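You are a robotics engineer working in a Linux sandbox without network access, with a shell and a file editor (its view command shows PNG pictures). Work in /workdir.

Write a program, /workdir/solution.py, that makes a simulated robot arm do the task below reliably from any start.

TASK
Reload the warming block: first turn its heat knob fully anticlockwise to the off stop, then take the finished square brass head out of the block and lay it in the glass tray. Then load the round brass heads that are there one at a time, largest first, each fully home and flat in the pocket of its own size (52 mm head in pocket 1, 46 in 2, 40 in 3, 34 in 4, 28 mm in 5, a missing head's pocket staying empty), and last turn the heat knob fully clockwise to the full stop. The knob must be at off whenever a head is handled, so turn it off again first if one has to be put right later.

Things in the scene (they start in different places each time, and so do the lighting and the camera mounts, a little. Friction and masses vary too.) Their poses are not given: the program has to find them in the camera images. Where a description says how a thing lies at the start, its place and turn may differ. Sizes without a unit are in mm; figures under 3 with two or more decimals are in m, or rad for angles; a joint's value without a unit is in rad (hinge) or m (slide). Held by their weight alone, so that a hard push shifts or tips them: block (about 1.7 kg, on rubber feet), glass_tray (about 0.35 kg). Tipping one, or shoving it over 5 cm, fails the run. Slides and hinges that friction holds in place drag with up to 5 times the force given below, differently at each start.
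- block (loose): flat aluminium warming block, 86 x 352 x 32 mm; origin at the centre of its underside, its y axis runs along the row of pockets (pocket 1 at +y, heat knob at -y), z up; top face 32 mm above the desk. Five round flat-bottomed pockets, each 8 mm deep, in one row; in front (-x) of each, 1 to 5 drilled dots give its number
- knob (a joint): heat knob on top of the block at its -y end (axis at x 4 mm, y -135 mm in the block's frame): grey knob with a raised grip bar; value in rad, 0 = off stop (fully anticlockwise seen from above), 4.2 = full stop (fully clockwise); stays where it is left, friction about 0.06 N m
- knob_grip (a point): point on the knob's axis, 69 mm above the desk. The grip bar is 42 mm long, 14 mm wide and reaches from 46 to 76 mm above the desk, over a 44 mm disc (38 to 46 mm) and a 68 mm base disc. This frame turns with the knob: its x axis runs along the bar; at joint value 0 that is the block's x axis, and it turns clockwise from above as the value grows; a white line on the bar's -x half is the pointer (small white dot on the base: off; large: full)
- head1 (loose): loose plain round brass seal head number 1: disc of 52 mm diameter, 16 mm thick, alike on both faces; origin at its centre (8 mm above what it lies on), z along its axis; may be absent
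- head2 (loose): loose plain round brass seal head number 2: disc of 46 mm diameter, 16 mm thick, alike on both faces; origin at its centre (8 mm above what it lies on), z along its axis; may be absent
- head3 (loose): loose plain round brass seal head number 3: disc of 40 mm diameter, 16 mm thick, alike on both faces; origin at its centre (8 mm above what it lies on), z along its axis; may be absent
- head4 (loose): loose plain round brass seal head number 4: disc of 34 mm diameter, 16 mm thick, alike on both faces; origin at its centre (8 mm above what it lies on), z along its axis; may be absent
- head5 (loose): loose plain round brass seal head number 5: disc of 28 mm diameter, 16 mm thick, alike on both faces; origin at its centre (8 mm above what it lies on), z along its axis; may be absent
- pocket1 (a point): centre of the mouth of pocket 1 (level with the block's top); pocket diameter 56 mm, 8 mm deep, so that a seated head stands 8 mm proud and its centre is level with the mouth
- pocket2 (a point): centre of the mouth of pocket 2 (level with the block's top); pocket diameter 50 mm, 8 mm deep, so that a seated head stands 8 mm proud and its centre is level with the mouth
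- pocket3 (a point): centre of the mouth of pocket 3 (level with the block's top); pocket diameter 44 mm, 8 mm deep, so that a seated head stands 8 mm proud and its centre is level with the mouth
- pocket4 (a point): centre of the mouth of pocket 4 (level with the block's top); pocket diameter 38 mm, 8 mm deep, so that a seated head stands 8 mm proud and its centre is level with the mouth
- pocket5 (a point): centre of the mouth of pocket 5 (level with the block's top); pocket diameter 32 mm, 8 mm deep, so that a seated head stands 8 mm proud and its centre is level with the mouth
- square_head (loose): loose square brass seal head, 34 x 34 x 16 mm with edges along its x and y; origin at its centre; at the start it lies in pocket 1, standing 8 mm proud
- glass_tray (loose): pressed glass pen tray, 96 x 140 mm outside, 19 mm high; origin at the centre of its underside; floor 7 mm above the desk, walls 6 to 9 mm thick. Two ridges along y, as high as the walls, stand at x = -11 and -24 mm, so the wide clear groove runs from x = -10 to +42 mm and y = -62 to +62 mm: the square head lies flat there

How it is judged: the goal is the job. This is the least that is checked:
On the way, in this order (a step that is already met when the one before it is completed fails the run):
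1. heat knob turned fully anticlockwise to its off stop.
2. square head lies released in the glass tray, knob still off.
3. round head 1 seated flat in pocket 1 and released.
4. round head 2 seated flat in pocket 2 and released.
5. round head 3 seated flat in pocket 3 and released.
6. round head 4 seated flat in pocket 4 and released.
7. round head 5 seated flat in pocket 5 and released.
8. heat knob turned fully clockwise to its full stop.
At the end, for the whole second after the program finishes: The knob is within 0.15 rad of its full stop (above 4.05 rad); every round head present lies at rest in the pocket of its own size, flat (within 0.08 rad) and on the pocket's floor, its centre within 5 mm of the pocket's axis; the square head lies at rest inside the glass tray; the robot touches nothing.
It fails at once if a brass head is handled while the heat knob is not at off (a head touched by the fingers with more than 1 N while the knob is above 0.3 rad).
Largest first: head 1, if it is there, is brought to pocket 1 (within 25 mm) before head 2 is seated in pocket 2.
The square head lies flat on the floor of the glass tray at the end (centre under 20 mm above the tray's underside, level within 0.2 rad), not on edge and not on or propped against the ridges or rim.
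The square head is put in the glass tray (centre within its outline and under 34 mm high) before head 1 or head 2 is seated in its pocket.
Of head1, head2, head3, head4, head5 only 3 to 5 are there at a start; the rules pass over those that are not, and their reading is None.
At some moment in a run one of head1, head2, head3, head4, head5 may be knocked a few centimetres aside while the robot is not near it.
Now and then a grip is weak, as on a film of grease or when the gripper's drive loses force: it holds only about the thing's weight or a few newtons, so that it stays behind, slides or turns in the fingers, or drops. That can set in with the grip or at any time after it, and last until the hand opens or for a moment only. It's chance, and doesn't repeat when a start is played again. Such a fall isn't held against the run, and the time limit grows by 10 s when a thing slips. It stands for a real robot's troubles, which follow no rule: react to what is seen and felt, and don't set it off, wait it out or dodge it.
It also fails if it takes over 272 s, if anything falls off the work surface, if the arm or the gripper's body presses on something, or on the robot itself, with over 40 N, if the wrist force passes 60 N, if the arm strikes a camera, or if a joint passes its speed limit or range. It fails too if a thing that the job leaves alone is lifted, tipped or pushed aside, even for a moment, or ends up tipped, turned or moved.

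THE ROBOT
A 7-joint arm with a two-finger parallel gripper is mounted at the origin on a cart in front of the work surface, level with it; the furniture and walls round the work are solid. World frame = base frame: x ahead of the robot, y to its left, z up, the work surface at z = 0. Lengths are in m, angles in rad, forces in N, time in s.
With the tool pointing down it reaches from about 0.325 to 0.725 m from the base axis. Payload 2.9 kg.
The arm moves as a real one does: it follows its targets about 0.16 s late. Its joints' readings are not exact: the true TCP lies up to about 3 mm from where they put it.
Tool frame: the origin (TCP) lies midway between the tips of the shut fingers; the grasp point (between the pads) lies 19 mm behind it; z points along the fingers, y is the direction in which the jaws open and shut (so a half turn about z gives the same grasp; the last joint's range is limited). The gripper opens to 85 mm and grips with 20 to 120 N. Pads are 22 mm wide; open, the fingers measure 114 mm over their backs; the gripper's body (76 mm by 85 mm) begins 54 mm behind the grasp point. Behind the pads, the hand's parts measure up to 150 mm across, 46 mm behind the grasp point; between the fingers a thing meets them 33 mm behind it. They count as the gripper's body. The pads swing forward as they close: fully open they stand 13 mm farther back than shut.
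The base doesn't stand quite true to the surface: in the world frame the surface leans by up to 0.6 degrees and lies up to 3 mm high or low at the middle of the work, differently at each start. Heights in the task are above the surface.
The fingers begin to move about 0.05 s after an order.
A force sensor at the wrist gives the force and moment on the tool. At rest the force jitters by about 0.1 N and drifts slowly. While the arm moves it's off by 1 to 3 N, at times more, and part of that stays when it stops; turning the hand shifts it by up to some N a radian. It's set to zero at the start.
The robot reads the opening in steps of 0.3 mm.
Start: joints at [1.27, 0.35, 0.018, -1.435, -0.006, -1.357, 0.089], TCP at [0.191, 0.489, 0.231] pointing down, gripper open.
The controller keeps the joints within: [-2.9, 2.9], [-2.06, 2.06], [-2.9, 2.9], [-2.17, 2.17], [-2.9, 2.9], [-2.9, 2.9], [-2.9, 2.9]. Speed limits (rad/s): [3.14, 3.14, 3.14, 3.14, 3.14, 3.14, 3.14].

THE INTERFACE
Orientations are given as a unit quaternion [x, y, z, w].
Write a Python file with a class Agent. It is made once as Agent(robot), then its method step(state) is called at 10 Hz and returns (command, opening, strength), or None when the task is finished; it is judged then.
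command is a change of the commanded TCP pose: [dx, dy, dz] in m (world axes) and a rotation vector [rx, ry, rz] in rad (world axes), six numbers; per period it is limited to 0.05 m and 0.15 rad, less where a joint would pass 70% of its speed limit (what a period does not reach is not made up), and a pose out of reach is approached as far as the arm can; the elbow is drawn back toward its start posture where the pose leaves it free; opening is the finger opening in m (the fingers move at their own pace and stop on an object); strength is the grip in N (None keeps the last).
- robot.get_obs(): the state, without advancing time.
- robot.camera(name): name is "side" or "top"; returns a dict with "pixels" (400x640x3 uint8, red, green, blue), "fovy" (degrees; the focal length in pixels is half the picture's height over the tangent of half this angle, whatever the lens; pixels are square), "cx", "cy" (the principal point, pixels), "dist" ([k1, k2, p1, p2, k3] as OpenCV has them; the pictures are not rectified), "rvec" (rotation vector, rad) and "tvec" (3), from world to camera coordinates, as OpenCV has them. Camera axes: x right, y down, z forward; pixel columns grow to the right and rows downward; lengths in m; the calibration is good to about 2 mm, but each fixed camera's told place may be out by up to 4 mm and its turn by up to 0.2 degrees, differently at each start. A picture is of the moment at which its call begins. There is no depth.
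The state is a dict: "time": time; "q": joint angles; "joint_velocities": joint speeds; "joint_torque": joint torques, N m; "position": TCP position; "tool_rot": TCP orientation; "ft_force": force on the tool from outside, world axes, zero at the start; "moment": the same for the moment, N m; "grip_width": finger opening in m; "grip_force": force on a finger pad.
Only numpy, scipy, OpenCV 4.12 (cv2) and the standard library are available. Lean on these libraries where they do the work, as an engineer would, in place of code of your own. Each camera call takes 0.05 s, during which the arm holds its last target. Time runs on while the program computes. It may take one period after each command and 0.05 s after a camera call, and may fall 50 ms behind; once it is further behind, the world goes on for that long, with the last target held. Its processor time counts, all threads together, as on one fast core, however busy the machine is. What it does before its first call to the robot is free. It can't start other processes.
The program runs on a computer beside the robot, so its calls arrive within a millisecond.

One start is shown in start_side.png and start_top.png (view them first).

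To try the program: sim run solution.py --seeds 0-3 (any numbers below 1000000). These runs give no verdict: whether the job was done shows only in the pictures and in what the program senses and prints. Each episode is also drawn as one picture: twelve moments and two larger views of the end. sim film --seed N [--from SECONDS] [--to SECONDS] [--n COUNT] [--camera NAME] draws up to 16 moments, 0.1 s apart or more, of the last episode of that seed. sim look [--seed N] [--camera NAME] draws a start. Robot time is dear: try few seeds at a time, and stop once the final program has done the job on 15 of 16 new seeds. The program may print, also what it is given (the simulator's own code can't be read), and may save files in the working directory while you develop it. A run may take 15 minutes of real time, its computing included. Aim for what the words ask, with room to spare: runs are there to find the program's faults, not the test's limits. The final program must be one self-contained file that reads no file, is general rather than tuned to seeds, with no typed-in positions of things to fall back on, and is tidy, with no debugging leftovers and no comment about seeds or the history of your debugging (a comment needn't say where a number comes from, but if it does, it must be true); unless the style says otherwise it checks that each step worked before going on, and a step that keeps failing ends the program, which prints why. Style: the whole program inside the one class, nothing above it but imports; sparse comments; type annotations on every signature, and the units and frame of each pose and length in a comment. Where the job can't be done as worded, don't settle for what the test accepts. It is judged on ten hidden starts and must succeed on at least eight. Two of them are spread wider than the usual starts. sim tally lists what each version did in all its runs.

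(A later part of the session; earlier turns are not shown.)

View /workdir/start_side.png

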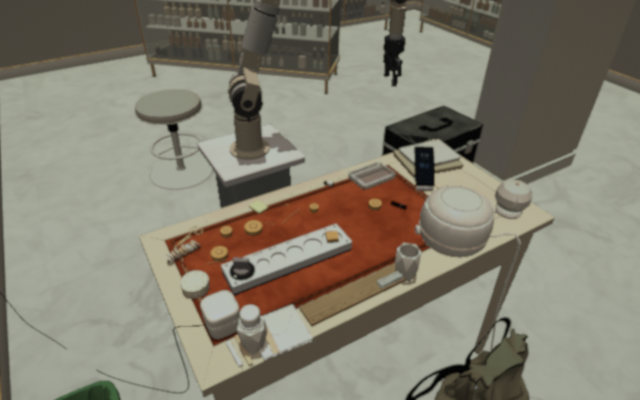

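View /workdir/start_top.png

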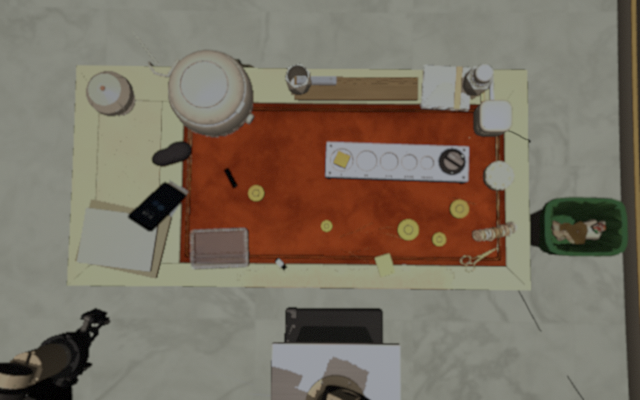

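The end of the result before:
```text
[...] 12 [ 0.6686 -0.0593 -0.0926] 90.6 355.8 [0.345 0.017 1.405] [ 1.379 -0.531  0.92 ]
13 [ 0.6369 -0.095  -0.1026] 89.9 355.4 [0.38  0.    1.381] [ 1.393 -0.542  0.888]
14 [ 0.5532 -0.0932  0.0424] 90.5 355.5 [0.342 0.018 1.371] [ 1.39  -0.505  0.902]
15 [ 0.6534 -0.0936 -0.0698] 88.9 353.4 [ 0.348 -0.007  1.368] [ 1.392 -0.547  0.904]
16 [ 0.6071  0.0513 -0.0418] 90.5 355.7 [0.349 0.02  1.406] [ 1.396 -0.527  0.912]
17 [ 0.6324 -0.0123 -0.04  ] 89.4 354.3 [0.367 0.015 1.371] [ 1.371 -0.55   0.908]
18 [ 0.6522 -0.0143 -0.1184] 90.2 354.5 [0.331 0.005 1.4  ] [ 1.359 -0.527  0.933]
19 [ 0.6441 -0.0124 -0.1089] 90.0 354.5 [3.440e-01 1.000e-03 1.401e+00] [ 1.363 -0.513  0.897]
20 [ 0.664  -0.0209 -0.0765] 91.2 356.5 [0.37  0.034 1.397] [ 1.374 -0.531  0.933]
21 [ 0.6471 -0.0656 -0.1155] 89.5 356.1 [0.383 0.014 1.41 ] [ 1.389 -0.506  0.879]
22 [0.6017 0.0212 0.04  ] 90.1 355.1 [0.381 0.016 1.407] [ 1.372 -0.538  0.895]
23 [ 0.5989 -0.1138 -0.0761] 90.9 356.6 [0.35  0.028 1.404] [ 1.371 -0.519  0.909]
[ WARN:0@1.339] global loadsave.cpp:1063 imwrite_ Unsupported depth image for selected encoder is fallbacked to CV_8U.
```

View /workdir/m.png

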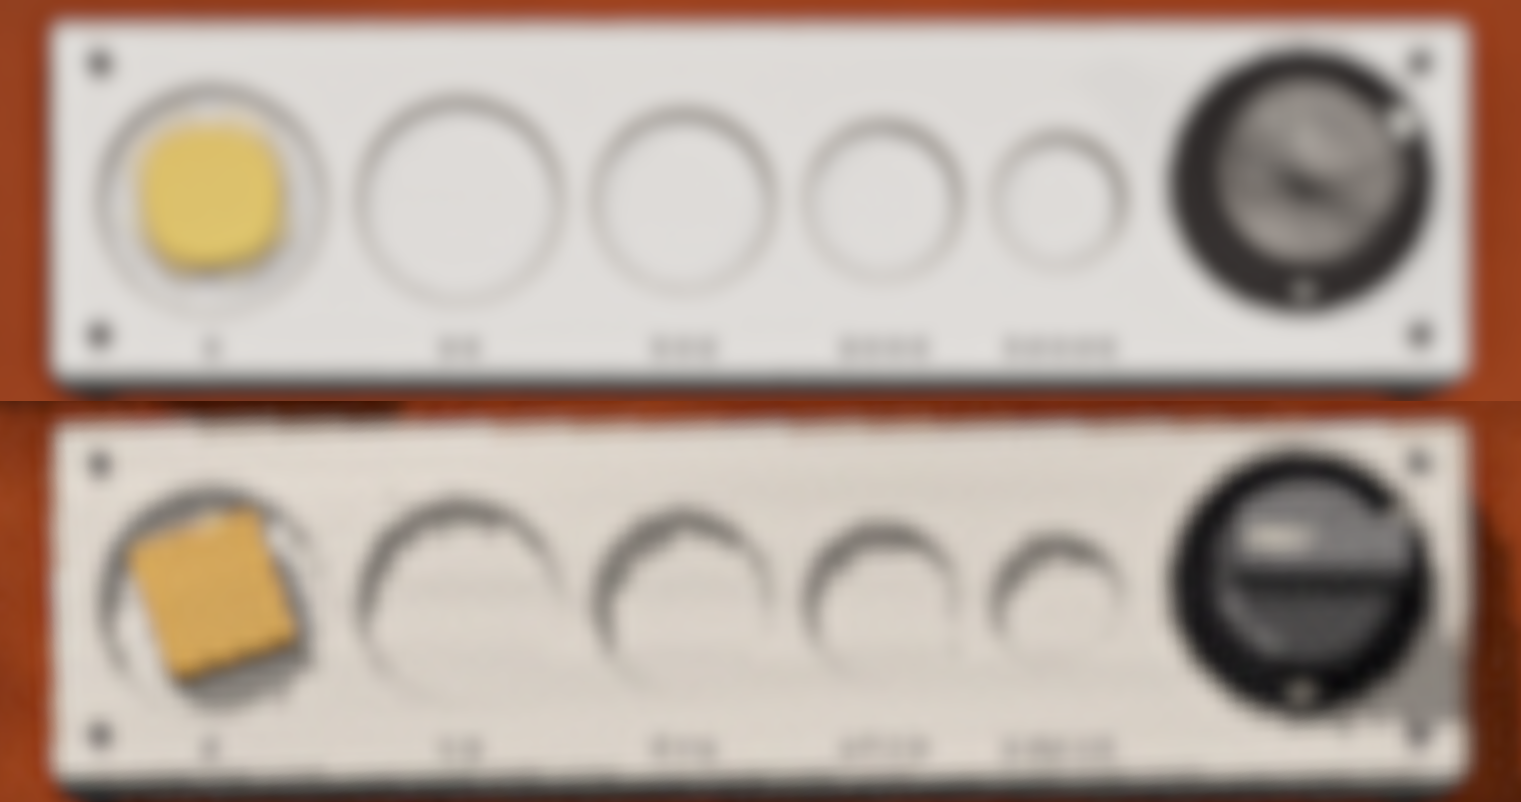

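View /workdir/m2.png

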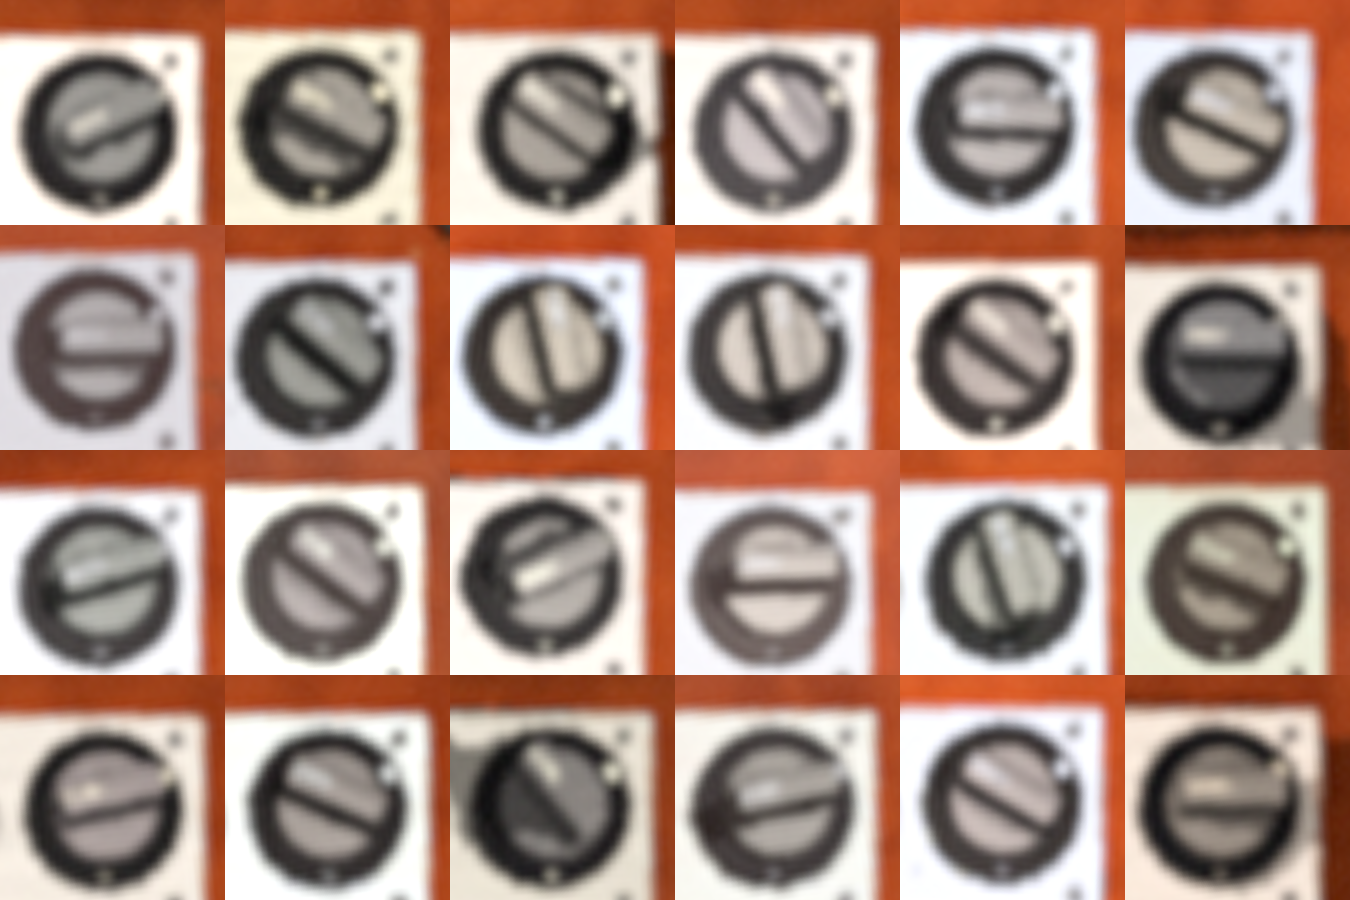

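```bash
cd /workdir; cat > v2.py <<'E'
from v1 import *
P=pickle.load(open('P.pkl','rb'))
F=[];T=[]
for s in range(24):
    c=avg(load(s),'top'); lin=(c['pixels']/255)**2.2
    w=np.median(plane(c,.032,P[s],.035,.1,.002,lin).reshape(-1,3),0)
    im=plane(c,.016,(.5,0,0),.25,.47,.002,lin)/w
    mat=np.median(im[60:200,100:400].reshape(-1,3),0)
    sq=plane(c,.04,P[s],.001,.137,.001,lin)[1,0]/w
    print(s,w.round(3),mat.round(3),sq.round(3))
    f=(im[...,1]-im[...,2])
    if s in (0,2,6,11,13,20,22,23): F.append(np.hstack([np.clip(f*400,0,255),np.clip(im[...,2]*250,0,255),np.clip(im[...,1]*250,0,255)]))
    T.append(plane(c,.019,(.39,.28,0),.12,.15,.001,c['pixels'])*1.5)
cv2.imwrite('m.png',np.vstack(F).astype(np.uint8))
cv2.imwrite('m2.png',np.clip(np.vstack([np.hstack(T[i:i+6]) for i in range(0,24,6)])[...,::-1],0,255).astype(np.uint8))
E
python3 v2.py
```

View /workdir/m.png

View /workdir/m2.png

```text
0 [0.438 0.397 0.359] [0.365 0.065 0.012] [0.938 0.654 0.21 ]
1 [0.34  0.318 0.255] [0.487 0.08  0.016] [1.    0.568 0.192]
2 [0.358 0.333 0.3  ] [0.47  0.08  0.015] [1.173 0.863 0.269]
3 [0.401 0.375 0.354] [0.407 0.07  0.012] [0.896 0.579 0.18 ]
4 [0.35  0.361 0.384] [0.628 0.101 0.017] [0.988 0.89  0.22 ]
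5 [0.314 0.325 0.36 ] [0.654 0.104 0.017] [0.996 0.99  0.237]
6 [0.267 0.259 0.273] [0.61  0.122 0.04 ] [0.999 0.987 0.276]
7 [0.303 0.304 0.319] [0.492 0.073 0.011] [0.992 0.91  0.232]
8 [0.34  0.358 0.404] [0.661 0.098 0.017] [0.983 0.782 0.174]
9 [0.349 0.351 0.366] [0.53  0.084 0.014] [0.99  0.881 0.229]
10 [0.456 0.414 0.38 ] [0.39  0.077 0.021] [0.992 0.647 0.211]
11 [0.324 0.298 0.268] [0.436 0.072 0.012] [0.951 0.614 0.181]
12 [0.364 0.364 0.376] [0.487 0.076 0.012] [0.993 0.961 0.28 ]
13 [0.436 0.436 0.407] [0.368 0.073 0.021] [0.973 0.66  0.22 ]
14 [0.369 0.344 0.321] [0.462 0.079 0.014] [1.176 0.751 0.228]
15 [0.338 0.337 0.351] [0.667 0.126 0.035] [0.99  0.992 0.288]
16 [0.349 0.359 0.372] [0.571 0.09  0.015] [0.984 0.891 0.224]
17 [0.305 0.316 0.276] [0.465 0.075 0.022] [0.98  0.789 0.244]
18 [0.338 0.311 0.279] [0.423 0.07  0.012] [1.036 0.653 0.192]
19 [0.352 0.35  0.329] [0.411 0.069 0.016] [0.959 0.616 0.192]
20 [0.286 0.266 0.229] [0.443 0.082 0.015] [0.948 0.565 0.183]
21 [0.335 0.319 0.298] [0.468 0.09  0.024] [0.971 0.747 0.24 ]
22 [0.351 0.354 0.387] [0.641 0.1   0.017] [0.991 0.995 0.245]
23 [0.338 0.292 0.256] [0.363 0.06  0.01 ] [0.836 0.537 0.155]
```

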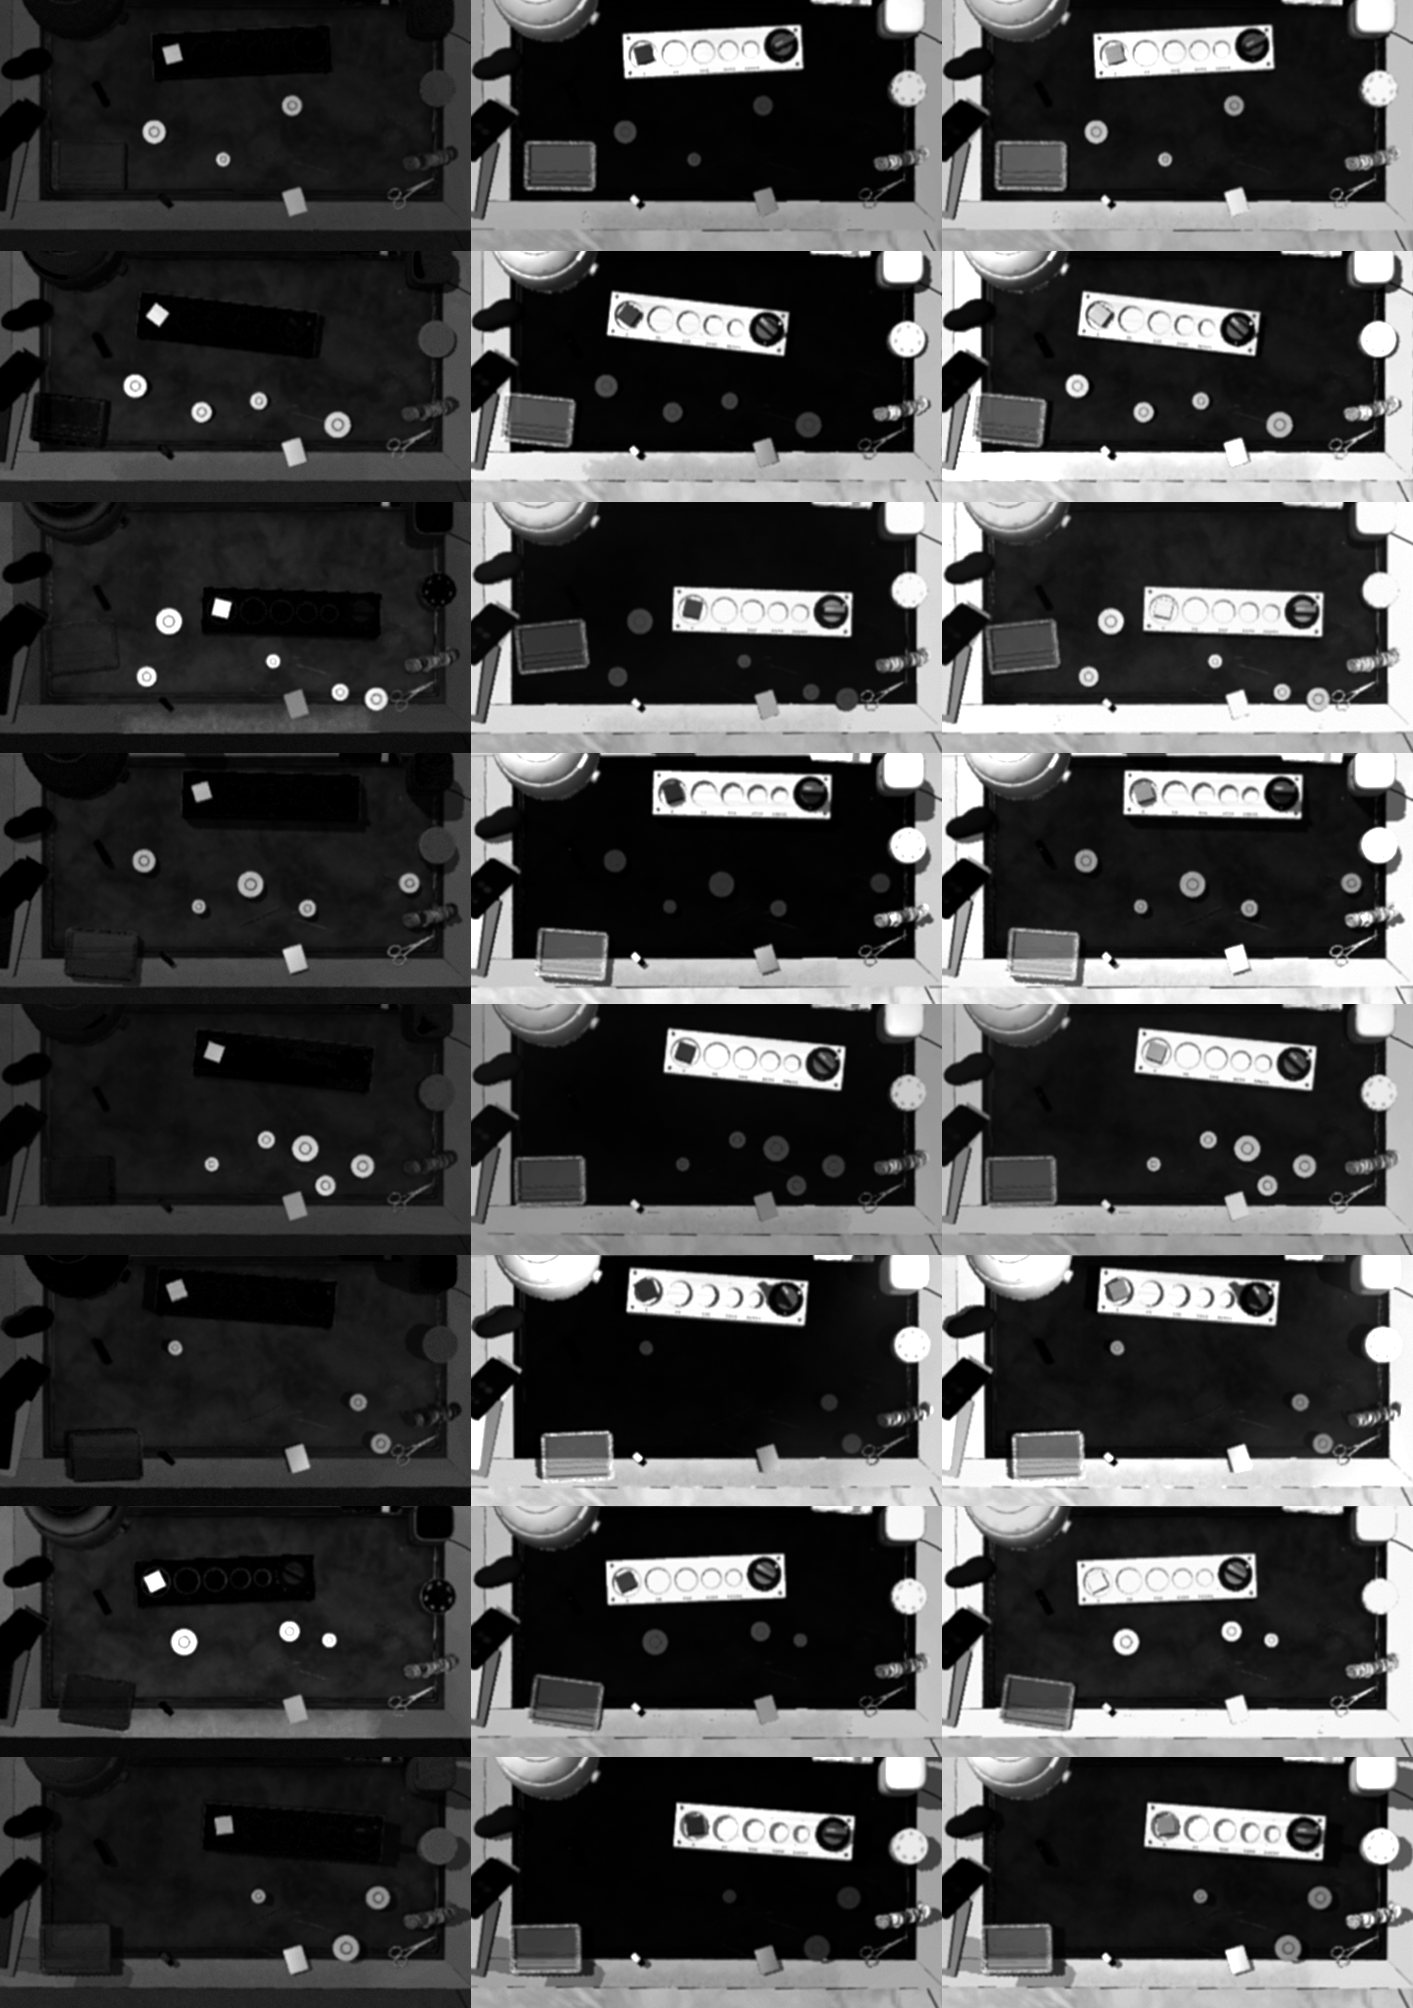

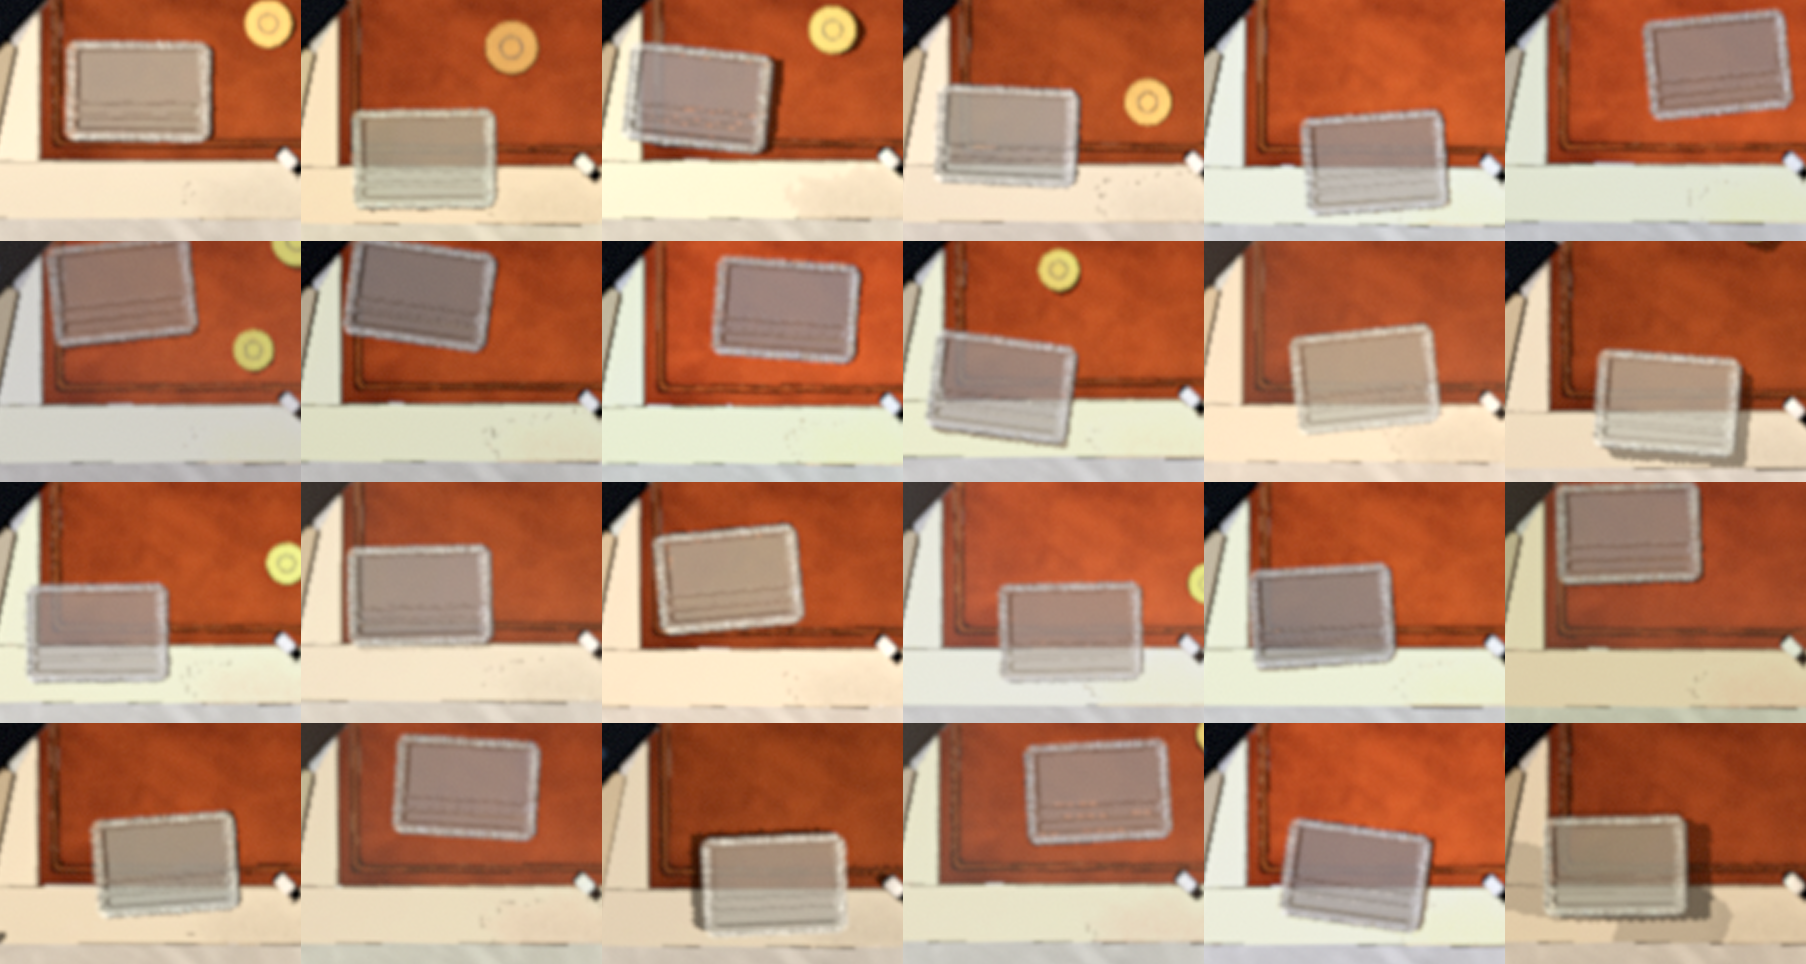

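```bash
cd /workdir; cat > part_vision.py <<'E'
    # ---------------------------------------------------------------- vision

    def shoot(self) -> None:
        self.cam = self.robot.camera("top")
        self.image = (self.cam["pixels"].astype(np.float32) / 255) ** 2.2  # linear light

    def rectify(self, pose: np.ndarray, z: float, half: tuple[float, float], step: float) -> np.ndarray:
        """White-balanced view of the level z round a planar pose; rows run along its x, columns along its y."""
        cam = self.cam
        rot = cv2.Rodrigues(np.asarray(cam["rvec"], float))[0]
        focal = cam["pixels"].shape[0] / 2 / np.tan(np.radians(cam["fovy"]) / 2)
        lens = np.array([[focal, 0, cam["cx"]], [0, focal, cam["cy"]], [0, 0, 1]])
        nx, ny = round(half[0] / step), round(half[1] / step)
        axes = rot[:, :2] @ self.turn(pose[2]) * step
        corner = rot @ [*self.place(pose, (-nx * step, -ny * step)), z] + cam["tvec"]
        to_grid = np.linalg.inv(np.column_stack([axes[:, 1], axes[:, 0], corner]))
        maps = cv2.initUndistortRectifyMap(lens, np.asarray(cam["dist"], float), to_grid, np.eye(3),
                                           (2 * ny + 1, 2 * nx + 1), cv2.CV_32FC1)
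        return np.maximum(cv2.remap(self.image, *maps, cv2.INTER_CUBIC), 1e-4) / self.white

    def eye(self) -> np.ndarray:
        """Place of the top camera (m, picture frame)."""
        return -cv2.Rodrigues(np.asarray(self.cam["rvec"], float))[0].T @ self.cam["tvec"]

    def search(self, z: float, yaws: np.ndarray, step: float, around: np.ndarray, half: float,
               score: Callable[[np.ndarray], np.ndarray]) -> tuple[np.ndarray, float]:
        """Planar pose at which a score map of the level z is highest, and that score."""
        best, best_pose = -np.inf, np.zeros(3)
        for yaw in yaws:
            frame = np.array([around[0], around[1], yaw])
            values = score(self.rectify(frame, z, (half, half), step))
            peak = np.unravel_index(np.argmax(values), values.shape)
            if values[peak] > best:
                best = float(values[peak])
                best_pose = np.array([*self.place(frame, (np.array(peak) - len(values) // 2) * step), yaw])
        return best_pose, best

    def find_block(self) -> np.ndarray:
        def grey_bar(view: np.ndarray) -> np.ndarray:
            grey = np.minimum(view[..., 2] / (view[..., 0] + 0.02), 0.7)
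            return cv2.blur(grey, (69, 17)) - cv2.blur(grey, (77, 25))

        pose, _ = self.search(self.BLOCK_TOP, np.arange(-1.56, 1.57, 0.06), 0.005, self.WORK, 0.5, grey_bar)
        ends = [np.append(self.place(pose, side * self.KNOB), 0.0) for side in (1, -1)]
        knob_end, far_end = (np.percentile(self.rectify(end, self.BLOCK_TOP, (0.03, 0.03), 0.002)[..., 0], 30)
                             for end in ends)
        if knob_end > far_end:
            pose[2] -= np.copysign(np.pi, pose[2])
        pose = self.fit_block(pose)
        middle = self.rectify(pose, self.BLOCK_TOP, (0.035, 0.1), 0.002)
        self.white = np.median(middle.reshape(-1, 3), axis=0)
        return pose

    def fit_block(self, pose: np.ndarray) -> np.ndarray:
        """Refine the block's pose on the four edges of its top face."""
        step, (hx, hy) = 0.0005, self.BLOCK_HALF
        for reach in (0.014, 0.007, 0.004):
            blue = self.rectify(pose, self.BLOCK_TOP, (hx + 0.02, hy + 0.02), step)[..., 2]
            rows, misses = [], []
            for axis, edge, stations in ((0, hx, np.arange(-0.1, 0.165, 0.01)), (1, hy, np.arange(-0.024, 0.025, 0.008))):
                view = blue.T if axis else blue
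                offsets = np.arange(-reach, reach + step / 2, step)
                for side in (-1, 1):
                    across = np.round(side * (edge + offsets) / step).astype(int) + view.shape[0] // 2
                    for along in stations:
                        j = round(along / step) + view.shape[1] // 2
                        fall = -np.gradient(view[across, j - 8:j + 9].mean(axis=1))
                        weight = np.maximum(fall - 0.5 * fall.max(), 0) + 1e-9
                        misses.append(side * np.average(offsets, weights=weight))
                        rows.append([0, 1, along] if axis else [1, 0, -along])
            rows, misses = np.array(rows), np.array(misses)
            shift = least_squares(lambda s: (rows @ s - misses) * 1e3, np.zeros(3), loss="soft_l1").x
            pose = np.array([*self.place(pose, shift[:2]), pose[2] + shift[2]])
        if np.median(np.abs(rows @ shift - misses)) > 0.0015:
            raise RuntimeError("the block's outline can't be made out")
        return pose

    def find_tray(self) -> np.ndarray:
        def outline(view: np.ndarray, step: float) -> np.ndarray:
            blue = view[..., 2] ** 0.45
            nx, ny = round(self.TRAY_HALF[0] / step), round(self.TRAY_HALF[1] / step)
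            gx, gy = (np.abs(g) / (np.abs(g) + 15 * step) for g in np.gradient(blue))
            long_side, short_side = cv2.blur(gx, (2 * ny - 5, 1)), cv2.blur(gy, (1, 2 * nx - 5))
            sides = np.prod([np.roll(long_side, s * nx, 0) * np.roll(short_side, s * ny, 1) for s in (-1, 1)], axis=0)
            glass = cv2.blur(((view[..., 2] > 0.08) & (view[..., 2] < 1.3)).astype(np.float32), (2 * ny - 3, 2 * nx - 3))
            plain = 1 - cv2.blur(np.maximum(gx, gy), (ny + 1, nx + 1))
            return sides ** 0.25 * glass ** 4 * plain

        pose, _ = self.search(0.016, np.arange(-1.54, 1.57, 0.07), 0.004, self.WORK, 0.56, lambda v: outline(v, 0.004))
        pose, score = self.search(0.016, pose[2] + np.arange(-0.08, 0.081, 0.01), 0.001, pose, 0.085,
                                  lambda v: outline(v, 0.001))
        self.dbg = score
        if score < 0.2:
            raise RuntimeError("the glass tray isn't to be seen")
        return pose

    def read_knob(self) -> float:
        """Knob value (rad): the one whose drawing, freely shaded, fits the picture best."""
        step, top = 0.001, 0.076
        frame = np.append(self.place(self.block, self.KNOB), self.block[2])
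        seen = self.rectify(frame, top, (0.036, 0.036), step)[..., 1] ** 0.7
        eye = self.eye()
        lean = self.local(frame, eye[:2]) / (eye[2] - top)
        grid = np.moveaxis(np.mgrid[-36:37, -36:37] * step, 0, -1)
        levels = {z: grid + lean * (top - z) for z in (0.038, 0.046, 0.052, 0.058, 0.064, 0.07, top)}
        base, disc = (np.linalg.norm(levels[z], axis=-1) for z in (0.038, 0.046))
        used = (base < 0.028) | (np.linalg.norm(grid, axis=-1) < 0.022)
        values = np.arange(-0.2, 4.41, 0.04)
        errors = []
        for value in values:
            bar = [np.all(np.abs(levels[z] @ self.turn(-value)) < (0.021, 0.007), axis=-1) for z in list(levels)[1:]]
            whole = np.any(bar, axis=0)
            pointer = np.all(np.abs(grid @ self.turn(-value) + (0.011, 0)) < (0.009, 0.0015), axis=-1)
            parts = [np.ones_like(base), (base > 0.034) & ~whole, (disc < 0.022) & ~whole, whole & ~bar[-1], bar[-1], pointer]
            model = np.column_stack([cv2.GaussianBlur(p.astype(np.float32), (0, 0), 2.0)[used] for p in parts])
            errors.append(nnls(np.column_stack([model, -model[:, 3]]), seen[used])[1])
        return float(values[np.argmin(errors)])

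    def trace(self, centre: np.ndarray, z: float) -> dict:
        """Outline of the brass face round centre at level z: its middle, diameter, squareness and turn."""
        step, rays = 0.0005, 48
        angles = np.arange(rays) * 2 * np.pi / rays
        waves = np.column_stack([np.ones(rays)] + [f(k * angles) for k in (1, 4) for f in (np.cos, np.sin)])
        radii = np.arange(0.008, 0.036, step)
        for _ in range(3):
            view = self.rectify(np.append(centre, 0.0), z, (0.04, 0.04), step)
            yellow = view[..., 1] - view[..., 2]
            spots = np.array([np.outer(np.cos(angles), radii), np.outer(np.sin(angles), radii)]) / step + len(view) // 2
            profile = map_coordinates(yellow, spots, order=1)
            face = np.percentile(profile[:, :10], 75)
            limit = np.argmax(np.column_stack([profile < 0.42 * face, np.ones(rays, bool)]), axis=1)
            near = np.abs(np.arange(len(radii)) - limit[:, None] + 2) <= 6
            fall = -np.gradient(profile, axis=1) * near
            weight = np.maximum(fall - 0.6 * fall.max(axis=1, keepdims=True), 0) + 1e-9
            edge = (weight * radii).sum(axis=1) / weight.sum(axis=1)
            fit = least_squares(lambda c: (waves @ c - edge) * 1e3, [np.median(edge), 0, 0, 0, 0],
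                                loss="cauchy", f_scale=0.5).x
            centre = centre + fit[1:3]
        return {"xy": centre, "top": z, "size": 2 * fit[0], "square": np.hypot(*fit[3:]) / fit[0],
                "yaw": np.arctan2(fit[4], fit[3]) / 4 + np.pi / 4, "rough": np.mean(np.abs(waves @ fit - edge)), "face": face}

    def find_brass(self) -> list[dict]:
        step, z = 0.002, self.THICK
        red, green, blue = np.moveaxis(self.rectify(self.WORK, z, (0.32, 0.56), step), -1, 0)
        mask = (green - blue > 0.13) & (blue < 0.45 * green) & (green > 0.36 * red)
        depth = cv2.distanceTransform(cv2.morphologyEx(mask.astype(np.uint8), cv2.MORPH_CLOSE, np.ones((2, 2))), cv2.DIST_L2, 5)
        eye, found = self.eye(), []
        while depth.max() * step > 0.007 and len(found) < 12:
            i, j = np.unravel_index(np.argmax(depth), depth.shape)
            cv2.circle(depth, (int(j), int(i)), int(depth[i, j] + 6), 0, -1)
            xy = self.place(self.WORK, (np.array([i, j]) - np.array(depth.shape) // 2) * step)
            top = z + self.support(xy + (eye[:2] - xy) * 0.024 / eye[2], z)
            thing = self.trace(xy + (eye[:2] - xy) * (top - z) / eye[2], top)
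            if all(np.linalg.norm(thing["xy"] - other["xy"]) > 0.012 for other in found):
                found.append(thing)
        return found

E
cat > head0.py <<'E'
from collections.abc import Callable, Generator
import cv2
import numpy as np
from scipy.ndimage import map_coordinates
from scipy.optimize import least_squares, nnls
from scipy.spatial.transform import Rotation
class V:
    BLOCK_TOP=.032; BLOCK_HALF=(.043,.176); KNOB=np.array([.004,-.135]); TRAY_HALF=(.047,.069); THICK=.016
    WORK=np.array([.5,0,0])
    white=np.ones(3,np.float32)
    @staticmethod
    def turn(a): return np.array([[np.cos(a),-np.sin(a)],[np.sin(a),np.cos(a)]])
    def place(s,p,l): return p[:2]+s.turn(p[2])@l
    def local(s,p,w): return (w-p[:2])@s.turn(p[2])
    def support(s,xy,z): return .024 if np.all(np.abs(s.local(s.block,xy))<s.BLOCK_HALF) else 0
E
cat head0.py part_vision.py > vis0.py
cat > v3.py <<'E'
from vt import *
import time,sys
from vis0 import V
class R:
    def __init__(s,d): s.d=d
    def camera(s,n): return s.d[n][0]
T=[];Kn=[]
for s in range(24):
    v=V(); v.robot=R(load(s)); t0=time.process_time(); v.shoot(); v.block=v.find_block(); t1=time.process_time(); tr=v.find_tray(); t2=time.process_time();k=v.read_knob(); t3=time.process_time(); b=v.find_brass(); t4=time.process_time()
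    print(s,v.block.round(4),tr.round(3),round(v.dbg,2),round(k,2),np.diff([t0,t1,t2,t3,t4]).round(2))
    print('    ',' | '.join(f"{h['size']*1e3:.1f} q{h['square']:.2f} r{h['rough']*1e3:.2f} f{h['face']:.2f}" for h in b))
    T.append(v.rectify(tr,.016,(.06,.085),.001)**.45*220)
    T[-1][[12,108],:]=255; T[-1][:,[15,155]]=255
    Kn.append(v.rectify(np.append(v.place(v.block,v.KNOB),v.block[2]-k),.076,(.04,.0425),.0005)**.45*300)
cv2.imwrite('m2.png',np.clip(np.vstack([np.hstack(A[i:i+8]) for A in (T,Kn) for i in range(0,24,8)])[...,::-1],0,255).astype(np.uint8))
E
OMP_NUM_THREADS=1 python3 v3.py
```

View /workdir/m2.png

```text
0 [ 0.6447 -0.0122  0.0504] [ 0.424  0.288 -0.01 ] 0.62 2.4 [0.2  0.34 0.17 0.07]
     45.9 q0.00 r0.19 f0.41 | 39.6 q0.00 r0.17 f0.38 | 27.5 q0.01 r0.14 f0.48 | 36.9 q0.12 r0.49 f0.46
1 [ 0.6008 -0.0439  0.1247] [0.357 0.309 0.01 ] 0.54 4.0 [0.19 0.36 0.17 0.27]
     45.0 q0.00 r0.17 f0.32 | 51.1 q0.01 r0.15 f0.27 | 36.9 q0.13 r0.51 f0.38 | 27.4 q0.01 r0.14 f0.38 | 28.1 q0.14 r6.45 f0.18 | 26.7 q0.12 r9.02 f0.18 | 18.2 q0.09 r8.91 f0.18 | 35.7 q0.11 r7.93 f0.16 | 19.4 q0.10 r7.18 f0.18 | 18.3 q0.06 r7.54 f0.17 | 18.4 q0.04 r6.86 f0.16
2 [ 0.6027  0.0166 -0.1172] [ 0.417  0.33  -0.11 ] 0.62 2.24 [0.22 0.38 0.18 0.18]
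     51.6 q0.00 r0.19 f0.38 | 45.7 q0.01 r0.16 f0.53 | 39.7 q0.01 r0.18 f0.53 | 33.5 q0.01 r0.19 f0.55 | 37.2 q0.12 r0.42 f0.60 | 45.9 q0.10 r5.51 f0.15 | 20.8 q0.07 r5.44 f0.16 | 19.2 q0.11 r7.38 f0.16 | 18.4 q0.05 r7.58 f0.17
3 [ 0.6261 -0.024   0.0569] [ 0.379  0.323 -0.05 ] 0.58 2.4 [0.22 0.39 0.18 0.07]
     45.2 q0.00 r0.18 f0.38 | 39.2 q0.01 r0.21 f0.34 | 27.3 q0.01 r0.26 f0.44 | 36.6 q0.12 r0.41 f0.43
4 [ 0.5755 -0.0403  0.126 ] [0.352 0.261 0.07 ] 0.53 2.8 [0.2  0.38 0.17 0.09]
     51.3 q0.00 r0.19 f0.55 | 45.3 q0.00 r0.23 f0.58 | 33.4 q0.01 r0.18 f0.62 | 36.5 q0.12 r0.41 f0.72 | 27.2 q0.00 r0.12 f0.56
5 [ 0.5646 -0.1499  0.0472] [0.45  0.219 0.1  ] 0.62 2.68 [0.21 0.37 0.18 0.07]
     51.2 q0.00 r0.18 f0.58 | 45.2 q0.00 r0.17 f0.61 | 33.1 q0.01 r0.15 f0.75 | 36.5 q0.12 r0.40 f0.77
6 [ 0.5294 -0.1105 -0.0334] [0.467 0.305 0.1  ] 0.58 2.92 [0.2  0.28 0.12 0.07]
     51.2 q0.00 r0.16 f0.52 | 44.9 q0.01 r0.18 f0.47 | 39.1 q0.01 r0.20 f0.60 | 33.2 q0.00 r0.15 f0.60 | 36.5 q0.12 r0.41 f0.71 | 27.2 q0.01 r0.16 f0.66
7 [ 0.6301 -0.1452 -0.0703] [ 0.462  0.307 -0.15 ] 0.61 2.44 [0.2  0.28 0.13 0.09]
     45.4 q0.00 r0.19 f0.57 | 39.3 q0.01 r0.17 f0.66 | 33.2 q0.00 r0.17 f0.72 | 36.6 q0.11 r0.41 f0.72 | 27.5 q0.01 r0.19 f0.68
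8 [ 0.6032 -0.0772  0.0794] [ 0.446  0.247 -0.07 ] 0.61 2.6 [0.17 0.33 0.15 0.06]
     45.2 q0.00 r0.15 f0.55 | 39.3 q0.00 r0.16 f0.57 | 35.9 q0.12 r0.45 f0.64 | 27.0 q0.01 r0.24 f0.61
9 [ 0.567  -0.0889  0.076 ] [ 0.364  0.328 -0.13 ] 0.53 2.84 [0.18 0.29 0.13 0.06]
     51.5 q0.00 r0.18 f0.47 | 45.2 q0.00 r0.22 f0.49 | 39.2 q0.00 r0.18 f0.53 | 33.5 q0.01 r0.19 f0.56 | 36.5 q0.12 r0.40 f0.66
10 [ 0.6497 -0.0828 -0.0409] [0.378 0.267 0.1  ] 0.56 2.4 [0.21 0.31 0.17 0.15]
     45.8 q0.01 r0.24 f0.42 | 39.5 q0.01 r0.21 f0.47 | 33.3 q0.01 r0.14 f0.57 | 27.6 q0.01 r0.13 f0.54 | 37.2 q0.12 r0.45 f0.44 | 35.5 q0.12 r6.89 f0.17 | 43.5 q0.08 r4.44 f0.16 | 27.4 q0.14 r6.78 f0.17 | 18.7 q0.09 r9.06 f0.15
11 [ 0.6639 -0.0701 -0.0244] [ 0.348  0.269 -0.07 ] 0.54 2.4 [0.19 0.35 0.16 0.22]
     51.3 q0.01 r0.17 f0.33 | 45.2 q0.00 r0.20 f0.33 | 39.3 q0.00 r0.21 f0.39 | 33.4 q0.01 r0.20 f0.45 | 37.3 q0.12 r0.38 f0.44 | 27.1 q0.01 r0.17 f0.41 | 32.2 q0.16 r6.04 f0.19 | 43.0 q0.11 r5.81 f0.18 | 43.1 q0.17 r3.97 f0.18 | 18.5 q0.07 r7.39 f0.18 | 21.9 q0.14 r9.80 f0.15
12 [ 0.6686 -0.0591 -0.0927] [0.364 0.334 0.   ] 0.5 2.32 [0.17 0.36 0.16 0.1 ]
     51.6 q0.00 r0.16 f0.51 | 45.6 q0.00 r0.18 f0.54 | 39.5 q0.01 r0.18 f0.64 | 33.5 q0.01 r0.19 f0.67 | 36.5 q0.11 r0.45 f0.70 | 27.8 q0.01 r0.17 f0.63
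13 [ 0.6369 -0.0952 -0.103 ] [0.401 0.308 0.02 ] 0.61 2.32 [0.22 0.35 0.16 0.08]
     51.4 q0.01 r0.16 f0.38 | 45.6 q0.00 r0.17 f0.38 | 39.7 q0.01 r0.18 f0.46 | 33.6 q0.00 r0.14 f0.51 | 27.5 q0.01 r0.16 f0.48 | 36.2 q0.11 r0.42 f0.45
14 [ 0.5533 -0.093   0.0427] [0.418 0.305 0.1  ] 0.63 2.56 [0.19 0.32 0.13 0.18]
     51.8 q0.00 r0.18 f0.43 | 45.5 q0.01 r0.16 f0.45 | 39.4 q0.01 r0.13 f0.56 | 37.1 q0.11 r0.45 f0.53 | 27.7 q0.01 r0.15 f0.50 | 25.9 q0.10 r6.78 f0.18 | 57.4 q0.07 r2.97 f0.11 | 22.6 q0.17 r8.35 f0.18 | 19.7 q0.09 r7.95 f0.18 | 18.0 q0.06 r8.54 f0.18 | 67.4 q0.04 r5.74 f0.17
15 [ 0.6534 -0.0936 -0.07  ] [0.365 0.264 0.02 ] 0.52 2.4 [0.18 0.31 0.17 0.09]
     51.3 q0.00 r0.16 f0.53 | 45.2 q0.00 r0.17 f0.56 | 39.1 q0.00 r0.15 f0.66 | 33.1 q0.00 r0.16 f0.68 | 36.8 q0.11 r0.42 f0.72
16 [ 0.6072  0.0514 -0.0419] [0.381 0.309 0.06 ] 0.59 2.8 [0.2  0.36 0.14 0.06]
     45.8 q0.01 r0.17 f0.57 | 39.6 q0.01 r0.17 f0.68 | 33.7 q0.01 r0.17 f0.73 | 36.9 q0.12 r0.45 f0.70
17 [ 0.6325 -0.0122 -0.0402] [0.465 0.303 0.02 ] 0.58 0.52 [0.22 0.37 0.17 0.08]
     51.4 q0.00 r0.20 f0.37 | 39.2 q0.00 r0.16 f0.49 | 33.1 q0.00 r0.20 f0.45 | 36.3 q0.09 r0.46 f0.56 | 27.3 q0.01 r0.13 f0.55
18 [ 0.6522 -0.0143 -0.1184] [0.374 0.266 0.08 ] 0.58 0.48 [0.19 0.38 0.17 0.1 ]
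     51.2 q0.00 r0.17 f0.36 | 39.1 q0.00 r0.20 f0.46 | 33.2 q0.01 r0.16 f0.51 | 37.3 q0.12 r0.47 f0.47 | 49.7 q0.12 r4.35 f0.15 | 42.5 q0.08 r6.40 f0.15
19 [ 0.6441 -0.0122 -0.1092] [ 0.451  0.266 -0.06 ] 0.61 0.36 [0.21 0.35 0.16 0.07]
     45.3 q0.01 r0.19 f0.39 | 39.3 q0.01 r0.21 f0.49 | 32.9 q0.01 r0.21 f0.56 | 36.6 q0.12 r0.51 f0.43
20 [ 0.6641 -0.0211 -0.0768] [0.353 0.263 0.04 ] 0.56 0.48 [0.2  0.4  0.17 0.1 ]
     33.3 q0.00 r0.24 f0.33 | 38.3 q0.12 r0.52 f0.40 | 28.0 q0.01 r0.31 f0.40 | 39.2 q0.01 r0.20 f0.31
21 [ 0.6472 -0.0655 -0.1154] [0.447 0.232 0.05 ] 0.6 2.44 [0.2  0.38 0.16 0.1 ]
     51.7 q0.00 r0.20 f0.44 | 45.4 q0.01 r0.18 f0.41 | 39.4 q0.00 r0.21 f0.49 | 33.7 q0.00 r0.20 f0.61 | 36.7 q0.11 r0.42 f0.52 | 27.6 q0.01 r0.18 f0.55
22 [0.6018 0.0212 0.0401] [ 0.363  0.28  -0.14 ] 0.54 2.16 [0.18 0.3  0.15 0.06]
     51.5 q0.00 r0.13 f0.56 | 39.7 q0.00 r0.14 f0.69 | 36.7 q0.12 r0.39 f0.76 | 27.8 q0.01 r0.15 f0.69
23 [ 0.599  -0.1136 -0.0763] [0.372 0.318 0.01 ] 0.56 2.44 [0.17 0.35 0.17 0.12]
     51.9 q0.01 r1.23 f0.29 | 46.0 q0.00 r0.37 f0.29 | 37.7 q0.13 r0.47 f0.39 | 27.4 q0.01 r0.18 f0.35 | 21.1 q0.11 r5.79 f0.14 | 67.4 q0.04 r7.90 f0.14
```

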